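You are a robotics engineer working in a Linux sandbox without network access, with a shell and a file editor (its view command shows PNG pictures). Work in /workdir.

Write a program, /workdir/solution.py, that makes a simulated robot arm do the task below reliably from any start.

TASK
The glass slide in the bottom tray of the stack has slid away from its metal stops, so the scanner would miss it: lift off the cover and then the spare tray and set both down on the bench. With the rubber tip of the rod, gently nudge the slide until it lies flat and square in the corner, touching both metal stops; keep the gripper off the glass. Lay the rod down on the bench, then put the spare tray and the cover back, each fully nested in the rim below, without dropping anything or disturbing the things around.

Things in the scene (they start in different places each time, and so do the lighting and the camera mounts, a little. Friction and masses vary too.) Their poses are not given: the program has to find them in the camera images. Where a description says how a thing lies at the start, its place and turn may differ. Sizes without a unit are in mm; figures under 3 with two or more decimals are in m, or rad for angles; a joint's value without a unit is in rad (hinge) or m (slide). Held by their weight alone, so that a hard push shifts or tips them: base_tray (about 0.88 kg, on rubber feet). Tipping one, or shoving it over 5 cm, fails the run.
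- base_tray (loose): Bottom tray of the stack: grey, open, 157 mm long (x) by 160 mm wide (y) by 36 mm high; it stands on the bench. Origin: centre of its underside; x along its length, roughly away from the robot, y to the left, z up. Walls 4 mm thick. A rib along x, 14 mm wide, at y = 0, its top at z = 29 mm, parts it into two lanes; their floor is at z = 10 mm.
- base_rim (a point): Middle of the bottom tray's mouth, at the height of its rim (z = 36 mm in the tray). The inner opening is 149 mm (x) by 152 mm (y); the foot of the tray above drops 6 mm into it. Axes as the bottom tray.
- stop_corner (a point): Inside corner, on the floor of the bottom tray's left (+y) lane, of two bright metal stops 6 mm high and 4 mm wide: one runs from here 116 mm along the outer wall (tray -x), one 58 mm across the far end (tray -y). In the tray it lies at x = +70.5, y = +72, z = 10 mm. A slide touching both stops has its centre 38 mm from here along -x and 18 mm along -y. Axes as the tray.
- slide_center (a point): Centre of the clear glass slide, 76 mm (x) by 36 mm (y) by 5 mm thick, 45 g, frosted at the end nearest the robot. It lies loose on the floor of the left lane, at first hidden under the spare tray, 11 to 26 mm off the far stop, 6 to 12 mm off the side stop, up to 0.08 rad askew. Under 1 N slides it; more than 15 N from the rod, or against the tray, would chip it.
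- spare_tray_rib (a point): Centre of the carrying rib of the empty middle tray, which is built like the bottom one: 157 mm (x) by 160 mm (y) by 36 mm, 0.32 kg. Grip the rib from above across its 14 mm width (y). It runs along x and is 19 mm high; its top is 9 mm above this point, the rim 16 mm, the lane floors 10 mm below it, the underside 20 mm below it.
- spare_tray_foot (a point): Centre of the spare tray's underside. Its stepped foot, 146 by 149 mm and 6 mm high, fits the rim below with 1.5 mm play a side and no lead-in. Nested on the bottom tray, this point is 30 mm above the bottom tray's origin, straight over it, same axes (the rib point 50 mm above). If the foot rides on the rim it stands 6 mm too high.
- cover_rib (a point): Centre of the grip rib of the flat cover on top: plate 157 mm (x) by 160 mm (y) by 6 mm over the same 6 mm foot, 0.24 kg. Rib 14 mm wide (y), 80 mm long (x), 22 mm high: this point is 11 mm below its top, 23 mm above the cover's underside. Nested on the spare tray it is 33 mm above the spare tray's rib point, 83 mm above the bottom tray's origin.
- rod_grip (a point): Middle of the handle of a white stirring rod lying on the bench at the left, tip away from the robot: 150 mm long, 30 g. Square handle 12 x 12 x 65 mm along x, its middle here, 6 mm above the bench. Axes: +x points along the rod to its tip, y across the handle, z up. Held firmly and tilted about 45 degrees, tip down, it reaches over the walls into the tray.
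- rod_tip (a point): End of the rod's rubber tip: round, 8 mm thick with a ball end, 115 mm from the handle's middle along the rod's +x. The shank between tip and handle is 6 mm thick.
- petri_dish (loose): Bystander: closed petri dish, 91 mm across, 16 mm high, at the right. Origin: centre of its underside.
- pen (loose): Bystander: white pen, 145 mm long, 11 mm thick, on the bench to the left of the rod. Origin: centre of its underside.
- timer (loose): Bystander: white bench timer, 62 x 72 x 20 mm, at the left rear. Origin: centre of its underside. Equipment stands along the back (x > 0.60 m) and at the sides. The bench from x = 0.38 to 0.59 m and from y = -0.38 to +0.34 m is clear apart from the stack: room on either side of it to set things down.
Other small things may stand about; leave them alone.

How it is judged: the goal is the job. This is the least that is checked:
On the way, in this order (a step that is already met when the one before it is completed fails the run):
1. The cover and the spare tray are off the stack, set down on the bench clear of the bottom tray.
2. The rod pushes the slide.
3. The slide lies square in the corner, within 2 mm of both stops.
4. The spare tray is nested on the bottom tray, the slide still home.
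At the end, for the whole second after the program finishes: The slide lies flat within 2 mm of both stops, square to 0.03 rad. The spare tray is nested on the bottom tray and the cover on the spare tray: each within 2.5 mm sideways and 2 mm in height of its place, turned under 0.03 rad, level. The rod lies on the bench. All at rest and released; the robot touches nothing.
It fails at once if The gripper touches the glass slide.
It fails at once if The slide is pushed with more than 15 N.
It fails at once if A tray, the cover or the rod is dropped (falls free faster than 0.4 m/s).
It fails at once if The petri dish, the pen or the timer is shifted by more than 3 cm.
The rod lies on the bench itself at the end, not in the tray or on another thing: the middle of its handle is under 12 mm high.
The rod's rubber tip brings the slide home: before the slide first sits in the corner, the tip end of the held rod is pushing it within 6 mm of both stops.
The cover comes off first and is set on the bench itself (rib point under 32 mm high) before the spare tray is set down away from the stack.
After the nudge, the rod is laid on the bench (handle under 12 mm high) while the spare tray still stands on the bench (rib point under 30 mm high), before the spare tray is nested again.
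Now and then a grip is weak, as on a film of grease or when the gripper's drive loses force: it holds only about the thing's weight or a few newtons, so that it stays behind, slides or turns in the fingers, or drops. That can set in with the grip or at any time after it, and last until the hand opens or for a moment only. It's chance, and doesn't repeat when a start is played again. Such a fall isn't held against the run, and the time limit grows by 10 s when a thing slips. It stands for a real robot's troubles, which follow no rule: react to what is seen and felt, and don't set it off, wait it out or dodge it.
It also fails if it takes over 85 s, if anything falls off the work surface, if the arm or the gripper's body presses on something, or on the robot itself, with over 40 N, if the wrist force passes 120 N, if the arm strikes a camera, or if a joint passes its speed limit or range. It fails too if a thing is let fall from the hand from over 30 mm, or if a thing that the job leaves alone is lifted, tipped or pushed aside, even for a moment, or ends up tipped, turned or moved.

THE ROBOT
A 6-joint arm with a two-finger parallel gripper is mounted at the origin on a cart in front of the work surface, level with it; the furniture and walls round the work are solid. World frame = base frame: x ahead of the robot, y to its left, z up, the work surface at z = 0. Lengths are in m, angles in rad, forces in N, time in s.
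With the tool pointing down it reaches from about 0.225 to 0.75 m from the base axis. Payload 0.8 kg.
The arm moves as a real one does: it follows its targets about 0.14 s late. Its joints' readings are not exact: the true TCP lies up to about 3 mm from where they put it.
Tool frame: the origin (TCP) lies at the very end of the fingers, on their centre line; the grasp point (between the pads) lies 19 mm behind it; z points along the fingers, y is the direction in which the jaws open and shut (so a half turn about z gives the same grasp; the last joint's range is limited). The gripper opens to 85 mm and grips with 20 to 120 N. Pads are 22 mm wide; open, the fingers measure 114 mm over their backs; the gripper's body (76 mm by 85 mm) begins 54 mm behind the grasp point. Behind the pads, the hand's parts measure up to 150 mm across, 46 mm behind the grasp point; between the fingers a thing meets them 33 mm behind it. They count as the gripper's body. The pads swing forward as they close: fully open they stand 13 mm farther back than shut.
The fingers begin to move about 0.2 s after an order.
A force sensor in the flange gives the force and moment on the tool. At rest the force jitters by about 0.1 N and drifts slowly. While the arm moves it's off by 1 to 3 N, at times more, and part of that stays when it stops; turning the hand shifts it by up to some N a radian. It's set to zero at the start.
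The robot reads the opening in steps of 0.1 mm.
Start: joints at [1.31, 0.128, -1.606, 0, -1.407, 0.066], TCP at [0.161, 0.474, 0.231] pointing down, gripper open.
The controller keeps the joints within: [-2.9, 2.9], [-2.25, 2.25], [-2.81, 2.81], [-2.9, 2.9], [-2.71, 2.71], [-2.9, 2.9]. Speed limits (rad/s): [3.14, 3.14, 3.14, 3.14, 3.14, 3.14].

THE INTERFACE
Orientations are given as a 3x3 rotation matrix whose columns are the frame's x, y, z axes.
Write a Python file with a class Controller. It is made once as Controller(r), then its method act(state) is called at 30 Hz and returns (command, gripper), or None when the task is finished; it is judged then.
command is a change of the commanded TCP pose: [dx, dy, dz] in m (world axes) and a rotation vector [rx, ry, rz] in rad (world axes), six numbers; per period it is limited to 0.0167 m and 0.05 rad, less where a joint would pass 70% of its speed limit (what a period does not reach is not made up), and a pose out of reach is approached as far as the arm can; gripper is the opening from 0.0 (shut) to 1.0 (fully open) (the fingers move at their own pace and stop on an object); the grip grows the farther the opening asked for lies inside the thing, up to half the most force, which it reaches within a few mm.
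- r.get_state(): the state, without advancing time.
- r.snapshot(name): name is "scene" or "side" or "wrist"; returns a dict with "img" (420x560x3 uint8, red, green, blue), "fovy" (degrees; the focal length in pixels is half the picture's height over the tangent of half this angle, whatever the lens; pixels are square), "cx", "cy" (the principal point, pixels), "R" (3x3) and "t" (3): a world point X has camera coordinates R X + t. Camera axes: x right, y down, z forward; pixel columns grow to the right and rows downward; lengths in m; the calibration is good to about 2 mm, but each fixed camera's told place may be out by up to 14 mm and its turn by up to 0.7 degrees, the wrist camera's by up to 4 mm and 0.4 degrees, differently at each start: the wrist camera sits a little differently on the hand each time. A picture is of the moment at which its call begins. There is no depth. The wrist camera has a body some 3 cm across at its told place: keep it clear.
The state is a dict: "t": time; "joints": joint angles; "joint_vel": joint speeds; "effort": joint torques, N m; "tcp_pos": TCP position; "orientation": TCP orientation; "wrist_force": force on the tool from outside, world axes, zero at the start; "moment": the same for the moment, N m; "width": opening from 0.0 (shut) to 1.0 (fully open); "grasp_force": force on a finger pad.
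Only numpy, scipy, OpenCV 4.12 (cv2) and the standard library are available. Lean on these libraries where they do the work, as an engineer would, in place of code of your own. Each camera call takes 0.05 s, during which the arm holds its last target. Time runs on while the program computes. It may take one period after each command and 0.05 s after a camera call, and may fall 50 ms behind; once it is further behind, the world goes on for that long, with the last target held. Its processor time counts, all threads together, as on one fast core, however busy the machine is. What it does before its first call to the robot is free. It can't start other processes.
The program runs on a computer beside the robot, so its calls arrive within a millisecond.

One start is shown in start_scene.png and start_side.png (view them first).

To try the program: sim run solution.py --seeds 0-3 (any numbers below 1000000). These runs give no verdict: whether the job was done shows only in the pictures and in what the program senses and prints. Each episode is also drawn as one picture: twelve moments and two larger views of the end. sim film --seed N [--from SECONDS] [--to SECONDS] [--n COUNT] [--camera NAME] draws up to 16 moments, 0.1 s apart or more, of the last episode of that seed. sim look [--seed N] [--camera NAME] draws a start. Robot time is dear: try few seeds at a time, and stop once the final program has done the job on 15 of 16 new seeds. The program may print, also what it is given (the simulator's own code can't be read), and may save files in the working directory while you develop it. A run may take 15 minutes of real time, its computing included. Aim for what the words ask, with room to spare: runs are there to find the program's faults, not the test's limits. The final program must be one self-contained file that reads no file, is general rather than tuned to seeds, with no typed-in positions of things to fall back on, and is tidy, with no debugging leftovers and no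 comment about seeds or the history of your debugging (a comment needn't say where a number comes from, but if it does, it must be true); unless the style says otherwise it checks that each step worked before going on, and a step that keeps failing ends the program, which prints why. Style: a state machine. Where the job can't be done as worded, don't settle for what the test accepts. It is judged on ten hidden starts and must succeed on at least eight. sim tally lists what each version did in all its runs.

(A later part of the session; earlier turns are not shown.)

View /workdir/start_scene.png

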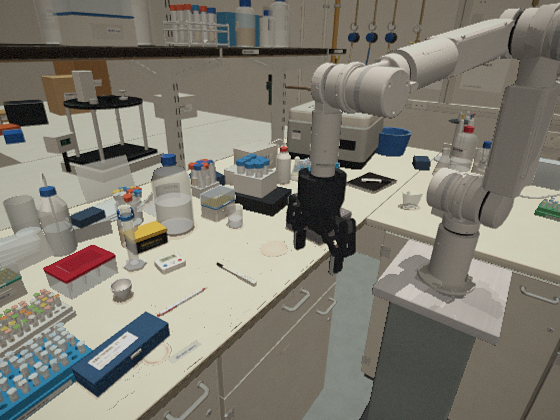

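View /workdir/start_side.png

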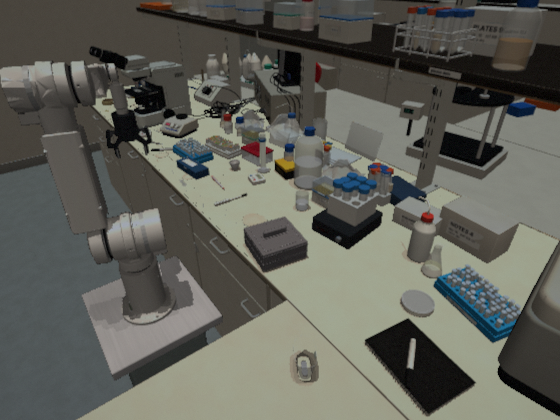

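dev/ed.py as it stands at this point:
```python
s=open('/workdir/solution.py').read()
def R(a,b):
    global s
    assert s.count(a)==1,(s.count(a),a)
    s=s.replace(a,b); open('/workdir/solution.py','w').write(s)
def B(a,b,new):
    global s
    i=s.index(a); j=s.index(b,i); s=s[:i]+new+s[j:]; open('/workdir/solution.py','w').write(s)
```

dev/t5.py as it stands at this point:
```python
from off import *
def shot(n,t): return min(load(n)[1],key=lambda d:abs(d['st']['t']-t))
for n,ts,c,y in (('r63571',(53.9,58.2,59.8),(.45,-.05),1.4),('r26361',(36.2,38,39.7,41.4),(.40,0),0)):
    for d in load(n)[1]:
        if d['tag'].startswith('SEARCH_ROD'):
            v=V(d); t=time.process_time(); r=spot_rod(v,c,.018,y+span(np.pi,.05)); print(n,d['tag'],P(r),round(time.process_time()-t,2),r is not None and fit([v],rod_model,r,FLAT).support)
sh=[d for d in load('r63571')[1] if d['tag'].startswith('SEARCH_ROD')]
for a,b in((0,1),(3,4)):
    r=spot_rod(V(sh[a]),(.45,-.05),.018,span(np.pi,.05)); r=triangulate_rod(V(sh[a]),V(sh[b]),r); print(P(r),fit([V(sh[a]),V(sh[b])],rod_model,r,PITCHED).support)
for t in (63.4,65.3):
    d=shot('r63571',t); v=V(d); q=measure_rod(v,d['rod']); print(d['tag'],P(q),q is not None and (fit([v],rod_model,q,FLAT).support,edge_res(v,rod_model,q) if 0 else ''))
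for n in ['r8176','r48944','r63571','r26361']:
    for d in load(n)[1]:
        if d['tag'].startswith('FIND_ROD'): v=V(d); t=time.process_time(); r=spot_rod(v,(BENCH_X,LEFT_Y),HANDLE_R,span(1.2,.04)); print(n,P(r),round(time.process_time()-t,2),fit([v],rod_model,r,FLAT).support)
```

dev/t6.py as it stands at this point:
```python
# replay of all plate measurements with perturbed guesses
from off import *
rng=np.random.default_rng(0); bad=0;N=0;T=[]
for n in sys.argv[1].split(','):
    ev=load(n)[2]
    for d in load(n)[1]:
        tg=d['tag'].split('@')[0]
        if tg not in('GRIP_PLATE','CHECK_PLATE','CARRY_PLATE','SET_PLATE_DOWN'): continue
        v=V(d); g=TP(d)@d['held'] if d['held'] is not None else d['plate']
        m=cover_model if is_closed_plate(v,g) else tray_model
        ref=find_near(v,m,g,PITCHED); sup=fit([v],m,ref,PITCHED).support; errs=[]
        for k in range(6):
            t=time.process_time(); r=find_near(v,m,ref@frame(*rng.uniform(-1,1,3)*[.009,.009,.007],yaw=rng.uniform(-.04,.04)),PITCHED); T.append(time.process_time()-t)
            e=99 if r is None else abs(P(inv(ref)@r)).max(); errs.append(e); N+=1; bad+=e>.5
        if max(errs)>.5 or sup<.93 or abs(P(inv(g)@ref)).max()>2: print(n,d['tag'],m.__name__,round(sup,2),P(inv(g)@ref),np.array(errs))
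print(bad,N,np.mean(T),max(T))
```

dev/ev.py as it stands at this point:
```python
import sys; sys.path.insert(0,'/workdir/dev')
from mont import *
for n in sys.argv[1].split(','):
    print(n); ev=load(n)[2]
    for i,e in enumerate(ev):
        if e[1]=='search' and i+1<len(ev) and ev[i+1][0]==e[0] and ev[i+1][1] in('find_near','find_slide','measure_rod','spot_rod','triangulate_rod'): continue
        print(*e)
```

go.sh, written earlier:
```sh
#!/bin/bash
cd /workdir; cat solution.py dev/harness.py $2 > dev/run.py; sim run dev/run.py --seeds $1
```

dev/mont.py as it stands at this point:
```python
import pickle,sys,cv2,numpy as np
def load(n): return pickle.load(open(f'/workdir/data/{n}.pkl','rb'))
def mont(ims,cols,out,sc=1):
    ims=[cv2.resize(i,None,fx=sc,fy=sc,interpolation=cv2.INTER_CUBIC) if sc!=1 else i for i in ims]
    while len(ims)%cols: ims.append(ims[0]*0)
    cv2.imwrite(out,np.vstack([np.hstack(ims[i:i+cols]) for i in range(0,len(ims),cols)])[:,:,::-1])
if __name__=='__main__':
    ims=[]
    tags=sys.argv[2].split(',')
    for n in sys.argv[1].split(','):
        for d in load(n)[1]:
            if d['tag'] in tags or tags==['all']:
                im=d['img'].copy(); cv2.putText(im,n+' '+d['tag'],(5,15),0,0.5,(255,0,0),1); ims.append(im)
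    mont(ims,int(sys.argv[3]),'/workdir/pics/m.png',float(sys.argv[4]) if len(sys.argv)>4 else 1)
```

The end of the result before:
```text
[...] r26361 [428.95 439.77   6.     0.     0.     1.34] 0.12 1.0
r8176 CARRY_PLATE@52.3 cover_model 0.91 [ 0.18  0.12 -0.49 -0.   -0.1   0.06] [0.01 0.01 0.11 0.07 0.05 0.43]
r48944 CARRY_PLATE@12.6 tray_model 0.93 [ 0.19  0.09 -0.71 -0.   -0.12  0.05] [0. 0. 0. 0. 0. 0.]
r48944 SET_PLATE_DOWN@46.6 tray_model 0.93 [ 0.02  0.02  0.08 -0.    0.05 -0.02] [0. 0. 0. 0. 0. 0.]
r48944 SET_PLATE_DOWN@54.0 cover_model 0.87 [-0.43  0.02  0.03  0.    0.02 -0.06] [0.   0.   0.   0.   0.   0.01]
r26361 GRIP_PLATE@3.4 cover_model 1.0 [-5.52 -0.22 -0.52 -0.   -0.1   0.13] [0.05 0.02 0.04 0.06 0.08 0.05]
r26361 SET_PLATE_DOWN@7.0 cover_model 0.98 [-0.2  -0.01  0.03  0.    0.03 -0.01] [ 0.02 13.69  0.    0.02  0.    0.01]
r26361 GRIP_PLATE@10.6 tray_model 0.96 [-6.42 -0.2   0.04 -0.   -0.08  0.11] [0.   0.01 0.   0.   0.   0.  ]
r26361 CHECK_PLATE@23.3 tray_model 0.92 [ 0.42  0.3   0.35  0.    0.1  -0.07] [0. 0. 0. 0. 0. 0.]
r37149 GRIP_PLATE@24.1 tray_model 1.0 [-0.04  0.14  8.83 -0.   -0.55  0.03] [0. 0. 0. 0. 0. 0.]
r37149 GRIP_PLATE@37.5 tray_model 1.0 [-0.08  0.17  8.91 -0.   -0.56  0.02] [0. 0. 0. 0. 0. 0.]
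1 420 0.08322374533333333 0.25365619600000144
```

```bash
cd /workdir/dev; python3 - <<'E'
from ed import *
R("""        sharp = strength[rows, best] > 0.35
        seen = (self.shows(pixels) | (not masked)) & (samples.sure | sharp)
        return samples.points[seen], found[seen], normal[seen], sharp[seen]
""","""        strength = strength[rows, best]
        seen = (self.shows(pixels) | (not masked)) & (samples.sure | (strength > FAINT))
        return samples.points[seen], found[seen], normal[seen], strength[seen]
""")
R("DARK = (0.0, 0.0, 1.6, 9.0)\n","DARK = (0.0, 0.0, 1.6, 9.0)\nFAINT = 0.35                        # an edge weaker than this is not trusted\n")
R("""        sharp = np.concatenate([trace[3] for trace in traces])
""","""        strength = np.concatenate([trace[3] for trace in traces])
        sharp = strength > FAINT
""")
R("support = np.mean(sharp & (abs(misses(result.x)) < 1.2))","support = np.mean((sharp & (abs(misses(result.x)) < 1.2)) * np.minimum(strength, 1) ** 0.25)")
R("        if best.support > 0.93:\n","        if best.support > 0.9 and near(best.pose, start, 0.004, 0.03):\n")
R("best = Fit(None, 0.55)","best = Fit(None, 0.52)")
R("points, found, normal, sharp = view.trace(collar_model, rod, 6)","points, found, normal, strength = view.trace(collar_model, rod, 6)")
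R("if len(sharp) and sharp.all() else","if len(points) and strength.min() > FAINT else")
R("goal = guess @ frame(-0.003, 0, top + 0.05) @ DOWN","goal = guess @ frame(-0.007, 0, top + 0.05) @ DOWN")
E
OMP_NUM_THREADS=1 python3 t5.py;  OMP_NUM_THREADS=1 python3 t6.py r8176,r48944,r63571,r26361,r37149 | tail -22
```

```text
r63571 SEARCH_ROD@55.7 [446.51 -60.88  18.     0.     0.    78.8 ] 0.95 0.8524526755072495
r63571 SEARCH_ROD@56.9 [452.04 -62.79  18.     0.     0.    81.17] 0.68 0.9085693749268293
r63571 SEARCH_ROD@58.5 [446.54 -60.91  18.     0.     0.    78.8 ] 0.97 0.865904016966495
r63571 SEARCH_ROD@60.0 [446.49 -60.89  18.     0.     0.    78.76] 0.75 0.8793553584257404
r63571 SEARCH_ROD@61.2 [452.41 -62.44  18.     0.     0.    81.3 ] 0.56 0.919251542913821
r26361 SEARCH_ROD@36.5 [358.1   -5.38  18.     0.     0.     6.06] 1.12 0.845581229912319
r26361 SEARCH_ROD@38.2 [358.07  -5.41  18.     0.     0.     6.12] 1.34 0.8908761390630536
r26361 SEARCH_ROD@39.9 [358.12  -5.41  18.     0.     0.     6.11] 1.08 0.8773789167521461
r26361 SEARCH_ROD@41.6 [358.1  -5.4  18.    0.    0.    6.1] 1.08 0.8760241998167361
[449.9  -62.35  37.95   0.06   7.38  80.23] 0.8863965098732441
[449.92 -62.37  38.23   0.06   7.56  80.22] 0.8794330620454267
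GRIP_ROD@63.5 [452.75 -61.71  38.73   0.19  12.14  80.  ] (np.float64(0.8822277511923686), '')
GRIP_ROD@65.3 [452.94 -61.22  38.62   0.12  12.14  79.71] (np.float64(0.9012379558345929), '')
r8176 [437.58 372.94   6.     0.     0.    -0.26] 0.06 0.9981555850524411
r48944 [503.61 393.6    6.     0.     0.     0.45] 0.06 1.0
r63571 [463.48 429.63   6.     0.     0.    22.9 ] 0.07 1.0
r26361 [428.95 439.77   6.     0.     0.     1.34] 0.07 0.9935710587426281
r8176 CARRY_PLATE@52.3 cover_model 0.91 [ 0.18  0.12 -0.49 -0.   -0.1   0.06] [0.05 0.01 0.07 0.07 0.07 0.43]
r48944 CARRY_PLATE@12.6 tray_model 0.93 [ 0.19  0.09 -0.71 -0.   -0.12  0.05] [0. 0. 0. 0. 0. 0.]
r48944 SET_PLATE_DOWN@46.6 tray_model 0.93 [ 0.02  0.02  0.08 -0.    0.05 -0.02] [0. 0. 0. 0. 0. 0.]
r48944 SET_PLATE_DOWN@54.0 cover_model 0.87 [-0.43  0.02  0.03  0.    0.02 -0.06] [0.   0.   0.   0.   0.   0.01]
r26361 GRIP_PLATE@3.4 cover_model 1.0 [-5.52 -0.22 -0.52 -0.   -0.1   0.13] [0.05 0.02 0.04 0.06 0.08 0.05]
r26361 GRIP_PLATE@10.6 tray_model 0.96 [-6.42 -0.2   0.04 -0.   -0.08  0.11] [0. 0. 0. 0. 0. 0.]
r26361 CHECK_PLATE@23.3 tray_model 0.92 [ 0.42  0.3   0.35  0.    0.1  -0.07] [0.   0.   0.   0.01 0.   0.  ]
r37149 GRIP_PLATE@3.3 cover_model 0.93 [-0.04  0.19 -0.56  0.   -0.09  0.03] [0. 0. 0. 0. 0. 0.]
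r37149 GRIP_PLATE@24.1 tray_model 0.96 [-0.04  0.14  8.83 -0.   -0.55  0.03] [0. 0. 0. 0. 0. 0.]
r37149 GRIP_PLATE@37.5 tray_model 0.96 [-0.08  0.17  8.91 -0.   -0.56  0.02] [0. 0. 0. 0. 0. 0.]
0 420 0.08864869623095246 0.2715467270000005
```

```bash
cd /workdir; cat > dev/scen.json <<'E'
[[["state","PUSH_SLIDE","TO_FAR_STOP",2.0],["offset","spare tray",0,2.8]],
 [["state","PUSH_SLIDE","TO_SIDE_STOP",1.8],["offset","cover",-2.5,-2.5]],
 [["plate","spare tray","STACK",195],["offset","cover",2.8,0]],
 [["plate","cover","BENCH",10],["plate","cover","STACK",185]]]
E
rm -f dev/*.lock; dev/go.sh 4-7 dev/stage.py
```

```text
seed 4: stopped at 85.00 s: out of time (85.0 s, 1.02 s of it while the program computed)
  peaks (forces smoothed over 0.04 s; joint_speed as a share of its limit): {'wrist_N': 15.62, 'joint_speed': 0.65}
  printed:
    LOG r65180
    SCENARIO [['state', 'PUSH_SLIDE', 'TO_FAR_STOP', 2.0], ['offset', 'spare tray', 0, 2.8]]
      [dev] staged drop ['state', 'PUSH_SLIDE', 'TO_FAR_STOP', 2.0] 32.37
      [dev] grip 0 t 32.6 PUSH_SLIDE
    33.0 s: PUSH_SLIDE, rod: it slipped out of the fingers
      [dev] grip 0 t 33.03 RECOVER
    45.9 s: PUSH_SLIDE, rod: the lane's floor was not felt
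    73.7 s: the spare tray rides on the rim, shifting it
    75.1 s: the spare tray rides on the rim, shifting it
seed 5: ran (66.99 s, 1.36 s of it while the program computed)
  peaks (forces smoothed over 0.04 s; joint_speed as a share of its limit): {'wrist_N': 61.09, 'joint_speed': 0.62}
  printed:
    LOG r36360
    SCENARIO [['plate', 'spare tray', 'STACK', 195], ['offset', 'cover', 2.8, 0]]
      [dev] staged drop ['plate', 'spare tray', 'STACK', 195] 45.99
      [dev] grip 0 t 46.23 CARRY_PLATE
    46.7 s: CARRY_PLATE, spare tray: it slipped out of the fingers
      [dev] grip 0 t 46.66 RECOVER
    51.5 s: GRIP_PLATE, spare tray: the fingers missed it
    57.8 s: CARRY_PLATE, spare tray: the hand bumped into something
    59.5 s: CHECK_PLATE, spare tray: it is not yet where it belongs
    64.3 s: CARRY_PLATE, spare tray: the hand bumped into something
    65.6 s: CHECK_PLATE, spare tray: it is not yet where it belongs
    giving up: the work on the spare tray keeps failing
      [dev] slide gaps [-0.09  0.33] pushes 2
seed 6: ran (37.53 s, 4.04 s of it while the program computed)
  peaks (forces smoothed over 0.04 s; joint_speed as a share of its limit): {'wrist_N': 16.2, 'joint_speed': 0.45}
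  printed:
    LOG r39991
    SCENARIO [['state', 'PUSH_SLIDE', 'TO_SIDE_STOP', 1.8], ['offset', 'cover', -2.5, -2.5]]
      [dev] staged drop ['state', 'PUSH_SLIDE', 'TO_SIDE_STOP', 1.8] 27.46
      [dev] grip 0 t 27.69 PUSH_SLIDE
    28.1 s: PUSH_SLIDE, rod: it slipped out of the fingers
      [dev] grip 0 t 28.12 RECOVER
    29.9 s: SEARCH_ROD, rod: it is not to be found
    31.2 s: SEARCH_ROD, rod: it is not to be found
    32.3 s: SEARCH_ROD, rod: it is not to be found
    33.7 s: SEARCH_ROD, rod: it is not to be found
    35.2 s: SEARCH_ROD, rod: it is not to be found
    giving up: the work on the rod keeps failing
      [dev] slide gaps [26.15  7.91] pushes 1
seed 7: ran (70.74 s, 0.92 s of it while the program computed)
  peaks (forces smoothed over 0.04 s; joint_speed as a share of its limit): {'wrist_N': 14.85, 'joint_speed': 0.61}
  printed:
    LOG r57604
    SCENARIO [['plate', 'cover', 'BENCH', 10], ['plate', 'cover', 'STACK', 185]]
      [dev] staged drop ['plate', 'cover', 'BENCH', 10] 5.54
      [dev] grip 0 t 5.78 CARRY_PLATE
    6.2 s: CARRY_PLATE, cover: it slipped out of the fingers
      [dev] grip 0 t 6.21 RECOVER
      [dev] grip 27 t 49.81 CARRY_PLATE
    50.1 s: CARRY_PLATE, spare tray: it slipped out of the fingers
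      [dev] grip 0 t 50.11 RECOVER
      [dev] staged drop ['plate', 'cover', 'STACK', 185] 65.85
      [dev] grip 0 t 66.08 CARRY_PLATE
    66.5 s: CARRY_PLATE, cover: it slipped out of the fingers
      [dev] grip 0 t 66.52 RECOVER
    68.0 s: SEARCH_PLATE, cover: it is not to be found
    68.4 s: SEARCH_PLATE, cover: it is not to be found
    68.8 s: SEARCH_PLATE, cover: it is not to be found
    69.2 s: SEARCH_PLATE, cover: it is not to be found
    giving up: the work on the cover keeps failing
      [dev] slide gaps [0.01 0.64] pushes 2
seed 4 drawn, picture: /workdir/pics/film_15_4.png
seed 5 drawn, picture: /workdir/pics/film_15_5.png
seed 6 drawn, picture: /workdir/pics/film_15_6.png
seed 7 drawn, picture: /workdir/pics/film_15_7.png
4 run
```

```bash
cd /workdir; cat > dev/sel.py <<'E'
import sys; sys.path.insert(0,'/workdir/dev')
from mont import *
ims=[]
for a in sys.argv[3:]:
    n,t0,t1=a.split(':')
    for d in load(n)[1]:
        if float(t0)<=d['st']['t']<=float(t1):
            im=d['img'].copy(); cv2.putText(im,n+' '+d['tag'],(5,20),0,0.7,(255,0,0),2); ims.append(im)
mont(ims,int(sys.argv[1]),'/workdir/pics/m.png',float(sys.argv[2]))
E
ev(){ python3 dev/ev.py $1 | awk -v a=$2 -v b=$3 '$1>=a&&$1<=b'; echo; }; ev r65180 30 85; ev r36360 42 70; ev r57604 5 16; ev r57604 47 70
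python3 dev/sel.py 4 0.8 r65180:33:47 r39991:25:32.5; cp pics/m.png pics/m1.png; python3 dev/sel.py 4 0.8 r36360:47:66 r57604:66:68.3
```

View /workdir/pics/m1.png

View /workdir/pics/m.png

```text
30.35 collar_offset -0.27512835609942865
30.35 find_near [468.6, 4.3, 1.0, 0.0, 0.0, -8.4]
30.35 find_slide [12.9, 54.5, 10.0, 0.0, 0.0, -0.2]
30.35 STATE PUSH_SLIDE
33.03 STATE RECOVER
33.4 STATE SEARCH_ROD
35.57 spot_rod [434.7, -45.6, 18.0, 0.0, 0.0, 81.9]
37.12 triangulate_rod [434.3, -43.5, 38.3, -0.0, 13.6, 81.4]
37.12 STATE GRIP_ROD
39.43 measure_rod [432.4, -42.3, 38.1, -0.2, 13.6, 80.7]
41.85 measure_rod [434.3, -41.5, 37.9, -0.0, 13.6, 81.4]
41.85 collar_offset 0.07507203471045863
42.63 collar_offset 0.07942747716125435
42.63 STATE INSPECT_SLIDE
43.78 collar_offset 0.0428240351454441
43.78 find_near [468.7, 4.4, 1.0, 0.0, 0.0, -8.4]
43.78 find_slide [15.2, 54.4, 10.0, 0.0, 0.0, -0.2]
43.78 STATE PUSH_SLIDE
45.9 search [416.5, -25.6, 79.5, -0.1, 31.3, 71.4]
45.9 STATE LAY_ROD
49.75 STATE CHECK_ROD
50.52 measure_rod [462.2, 409.9, 6.0, 0.0, 0.0, 4.1]
50.52 STATE GRIP_ROD
51.8 measure_rod [462.9, 410.4, 6.0, 0.0, 0.0, 4.0]
53.65 measure_rod [463.4, 407.4, 6.0, 0.0, 0.0, 5.3]
53.65 collar_offset -0.2863621868314948
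54.4 collar_offset -0.23839847560993288
54.4 STATE INSPECT_SLIDE
56.48 collar_offset 0.0016435286912852606
56.48 find_near [468.7, 4.3, 1.0, 0.0, 0.0, -8.4]
56.48 find_slide [15.2, 54.5, 10.0, 0.0, 0.0, -0.2]
56.48 STATE PUSH_SLIDE
59.97 STATE INSPECT_SLIDE
60.73 collar_offset 0.1394794381931278
60.73 find_near [468.8, 4.2, 1.0, 0.0, 0.0, -8.4]
60.73 find_slide [32.7, 54.4, 10.0, 0.0, 0.0, 0.1]
60.73 STATE LAY_ROD
64.72 STATE CHECK_ROD
65.48 measure_rod [462.5, 420.3, 6.0, 0.0, 0.0, 7.3]
65.48 STATE MEASURE_SEAT
67.6 find_near [469.6, 4.8, 0.6, -0.0, -0.2, -8.4]
67.6 find_slide [32.9, 53.7, 10.0, 0.0, 0.0, 0.1]
67.6 STATE GRIP_PLATE
69.02 find_near [485.1, -210.3, 0.4, 0.0, -0.1, 0.0]
70.5 STATE CARRY_PLATE
71.33 search [485.3, -210.5, 51.5, -0.0, 0.0, 0.1]
72.78 search [469.5, 7.4, 49.1, 0.0, -0.2, -8.4]
72.78 STATE SET_PLATE_DOWN
74.07 search [468.8, 7.7, 37.0, -0.0, 0.0, -8.4]
75.42 search [469.4, 6.3, 36.7, 0.0, -0.3, -8.3]
77.17 STATE CHECK_PLATE
77.93 find_near [470.1, 5.5, 30.6, 0.0, -0.1, -8.5]
77.93 find_near [470.2, 5.5, 30.6, -0.0, -0.1, -8.4]
77.93 STATE GRIP_PLATE
79.33 find_near [484.4, 220.0, -0.2, 0.0, -0.1, 0.1]

42.04 find_near [497.2, 9.4, 0.7, 0.0, -0.1, 3.9]
42.04 find_slide [32.6, 53.8, 10.0, 0.0, 0.0, 0.1]
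42.04 STATE GRIP_PLATE
43.46 find_near [485.4, -205.8, 0.3, 0.0, -0.0, -0.0]
44.94 STATE CARRY_PLATE
45.77 search [485.4, -206.0, 51.5, 0.0, -0.1, -0.2]
46.66 STATE RECOVER
47.09 STATE SEARCH_PLATE
48.23 search [496.3, 8.3, 24.6, 20.1, -2.1, 3.8]
49.42 find_near [495.4, 8.3, 23.2, 20.0, -1.0, 5.0]
49.42 find_near [495.4, 8.4, 22.8, 20.0, -1.0, 4.9]
49.42 STATE GRIP_PLATE
51.51 STATE RECOVER
51.94 STATE SEARCH_PLATE
53.21 search [495.5, 10.7, 25.3, 14.3, 0.0, 4.5]
54.55 find_near [496.9, 10.4, 15.4, 14.3, -1.6, 3.7]
54.55 STATE GRIP_PLATE
55.27 find_near [495.9, 9.3, 13.2, 14.3, 0.0, 4.8]
56.95 STATE CARRY_PLATE
57.75 STATE RECOVER
58.65 STATE CHECK_PLATE
59.52 find_near [495.7, 5.6, 0.7, -0.0, -0.1, 3.6]
59.52 STATE GRIP_PLATE
60.26 find_near [495.7, 5.6, 0.5, 0.0, -0.2, 3.6]
61.74 STATE CARRY_PLATE
62.61 search [495.1, 5.5, 50.6, 0.0, 0.2, 3.5]
64.26 STATE RECOVER
64.83 STATE CHECK_PLATE
65.59 find_near [489.5, -202.5, 34.7, 0.0, 0.3, -0.2]
65.59 STATE FAILED

5.39 search [493.0, 37.0, 82.1, 0.0, 0.0, -5.3]
6.21 STATE RECOVER
6.64 STATE SEARCH_PLATE
7.67 search [485.5, 210.3, 0.3, -0.0, -0.1, -6.2]
8.72 find_near [486.0, 211.1, -0.3, -0.0, 0.0, -6.1]
8.72 find_near [486.1, 211.1, -0.3, 0.0, -0.0, -6.1]
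8.72 STATE GRIP_PLATE
10.09 STATE CARRY_PLATE
11.19 search [486.3, 210.4, 83.6, 0.0, 0.8, -5.8]
12.41 search [485.4, 251.3, 15.0, 0.0, -0.7, -0.1]
12.41 STATE SET_PLATE_DOWN
13.99 STATE CHECK_PLATE
14.66 find_near [485.3, 249.5, -0.2, 0.0, 0.0, -0.1]
14.66 STATE GRIP_PLATE
15.94 find_near [492.9, 36.6, 30.6, 0.0, 0.0, -5.2]

48.16 find_near [484.9, -178.7, 0.3, 0.0, 0.1, 0.1]
49.67 STATE CARRY_PLATE
50.11 STATE RECOVER
50.54 STATE SEARCH_PLATE
51.67 search [483.6, -178.9, 1.7, -0.2, 0.0, 0.2]
52.83 find_near [484.5, -178.5, 0.3, -0.0, -0.0, 0.2]
52.83 STATE MEASURE_SEAT
54.25 find_near [493.2, 36.7, 0.6, -0.0, 0.0, -5.4]
54.25 find_slide [32.6, 53.6, 10.0, 0.0, 0.0, 0.4]
54.25 STATE GRIP_PLATE
55.67 find_near [484.5, -178.5, 0.3, 0.0, -0.1, 0.3]
57.18 STATE CARRY_PLATE
58.02 search [484.8, -178.8, 51.6, -0.0, 0.2, 0.4]
59.43 search [493.1, 36.8, 48.9, 0.0, 0.0, -5.5]
59.43 STATE SET_PLATE_DOWN
61.15 STATE CHECK_PLATE
61.92 find_near [492.9, 36.6, 30.6, -0.0, -0.0, -5.4]
61.92 find_near [492.9, 36.6, 30.7, -0.0, 0.1, -5.4]
61.92 STATE GRIP_PLATE
63.32 find_near [485.4, 249.6, -0.2, 0.0, 0.0, -0.2]
64.63 STATE CARRY_PLATE
65.6 search [485.4, 249.3, 81.7, -0.0, -0.1, -0.0]
66.52 STATE RECOVER
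66.95 STATE SEARCH_PLATE
67.98 search None
68.4 search None
68.83 search None
69.24 search None
69.24 STATE FAILED
```

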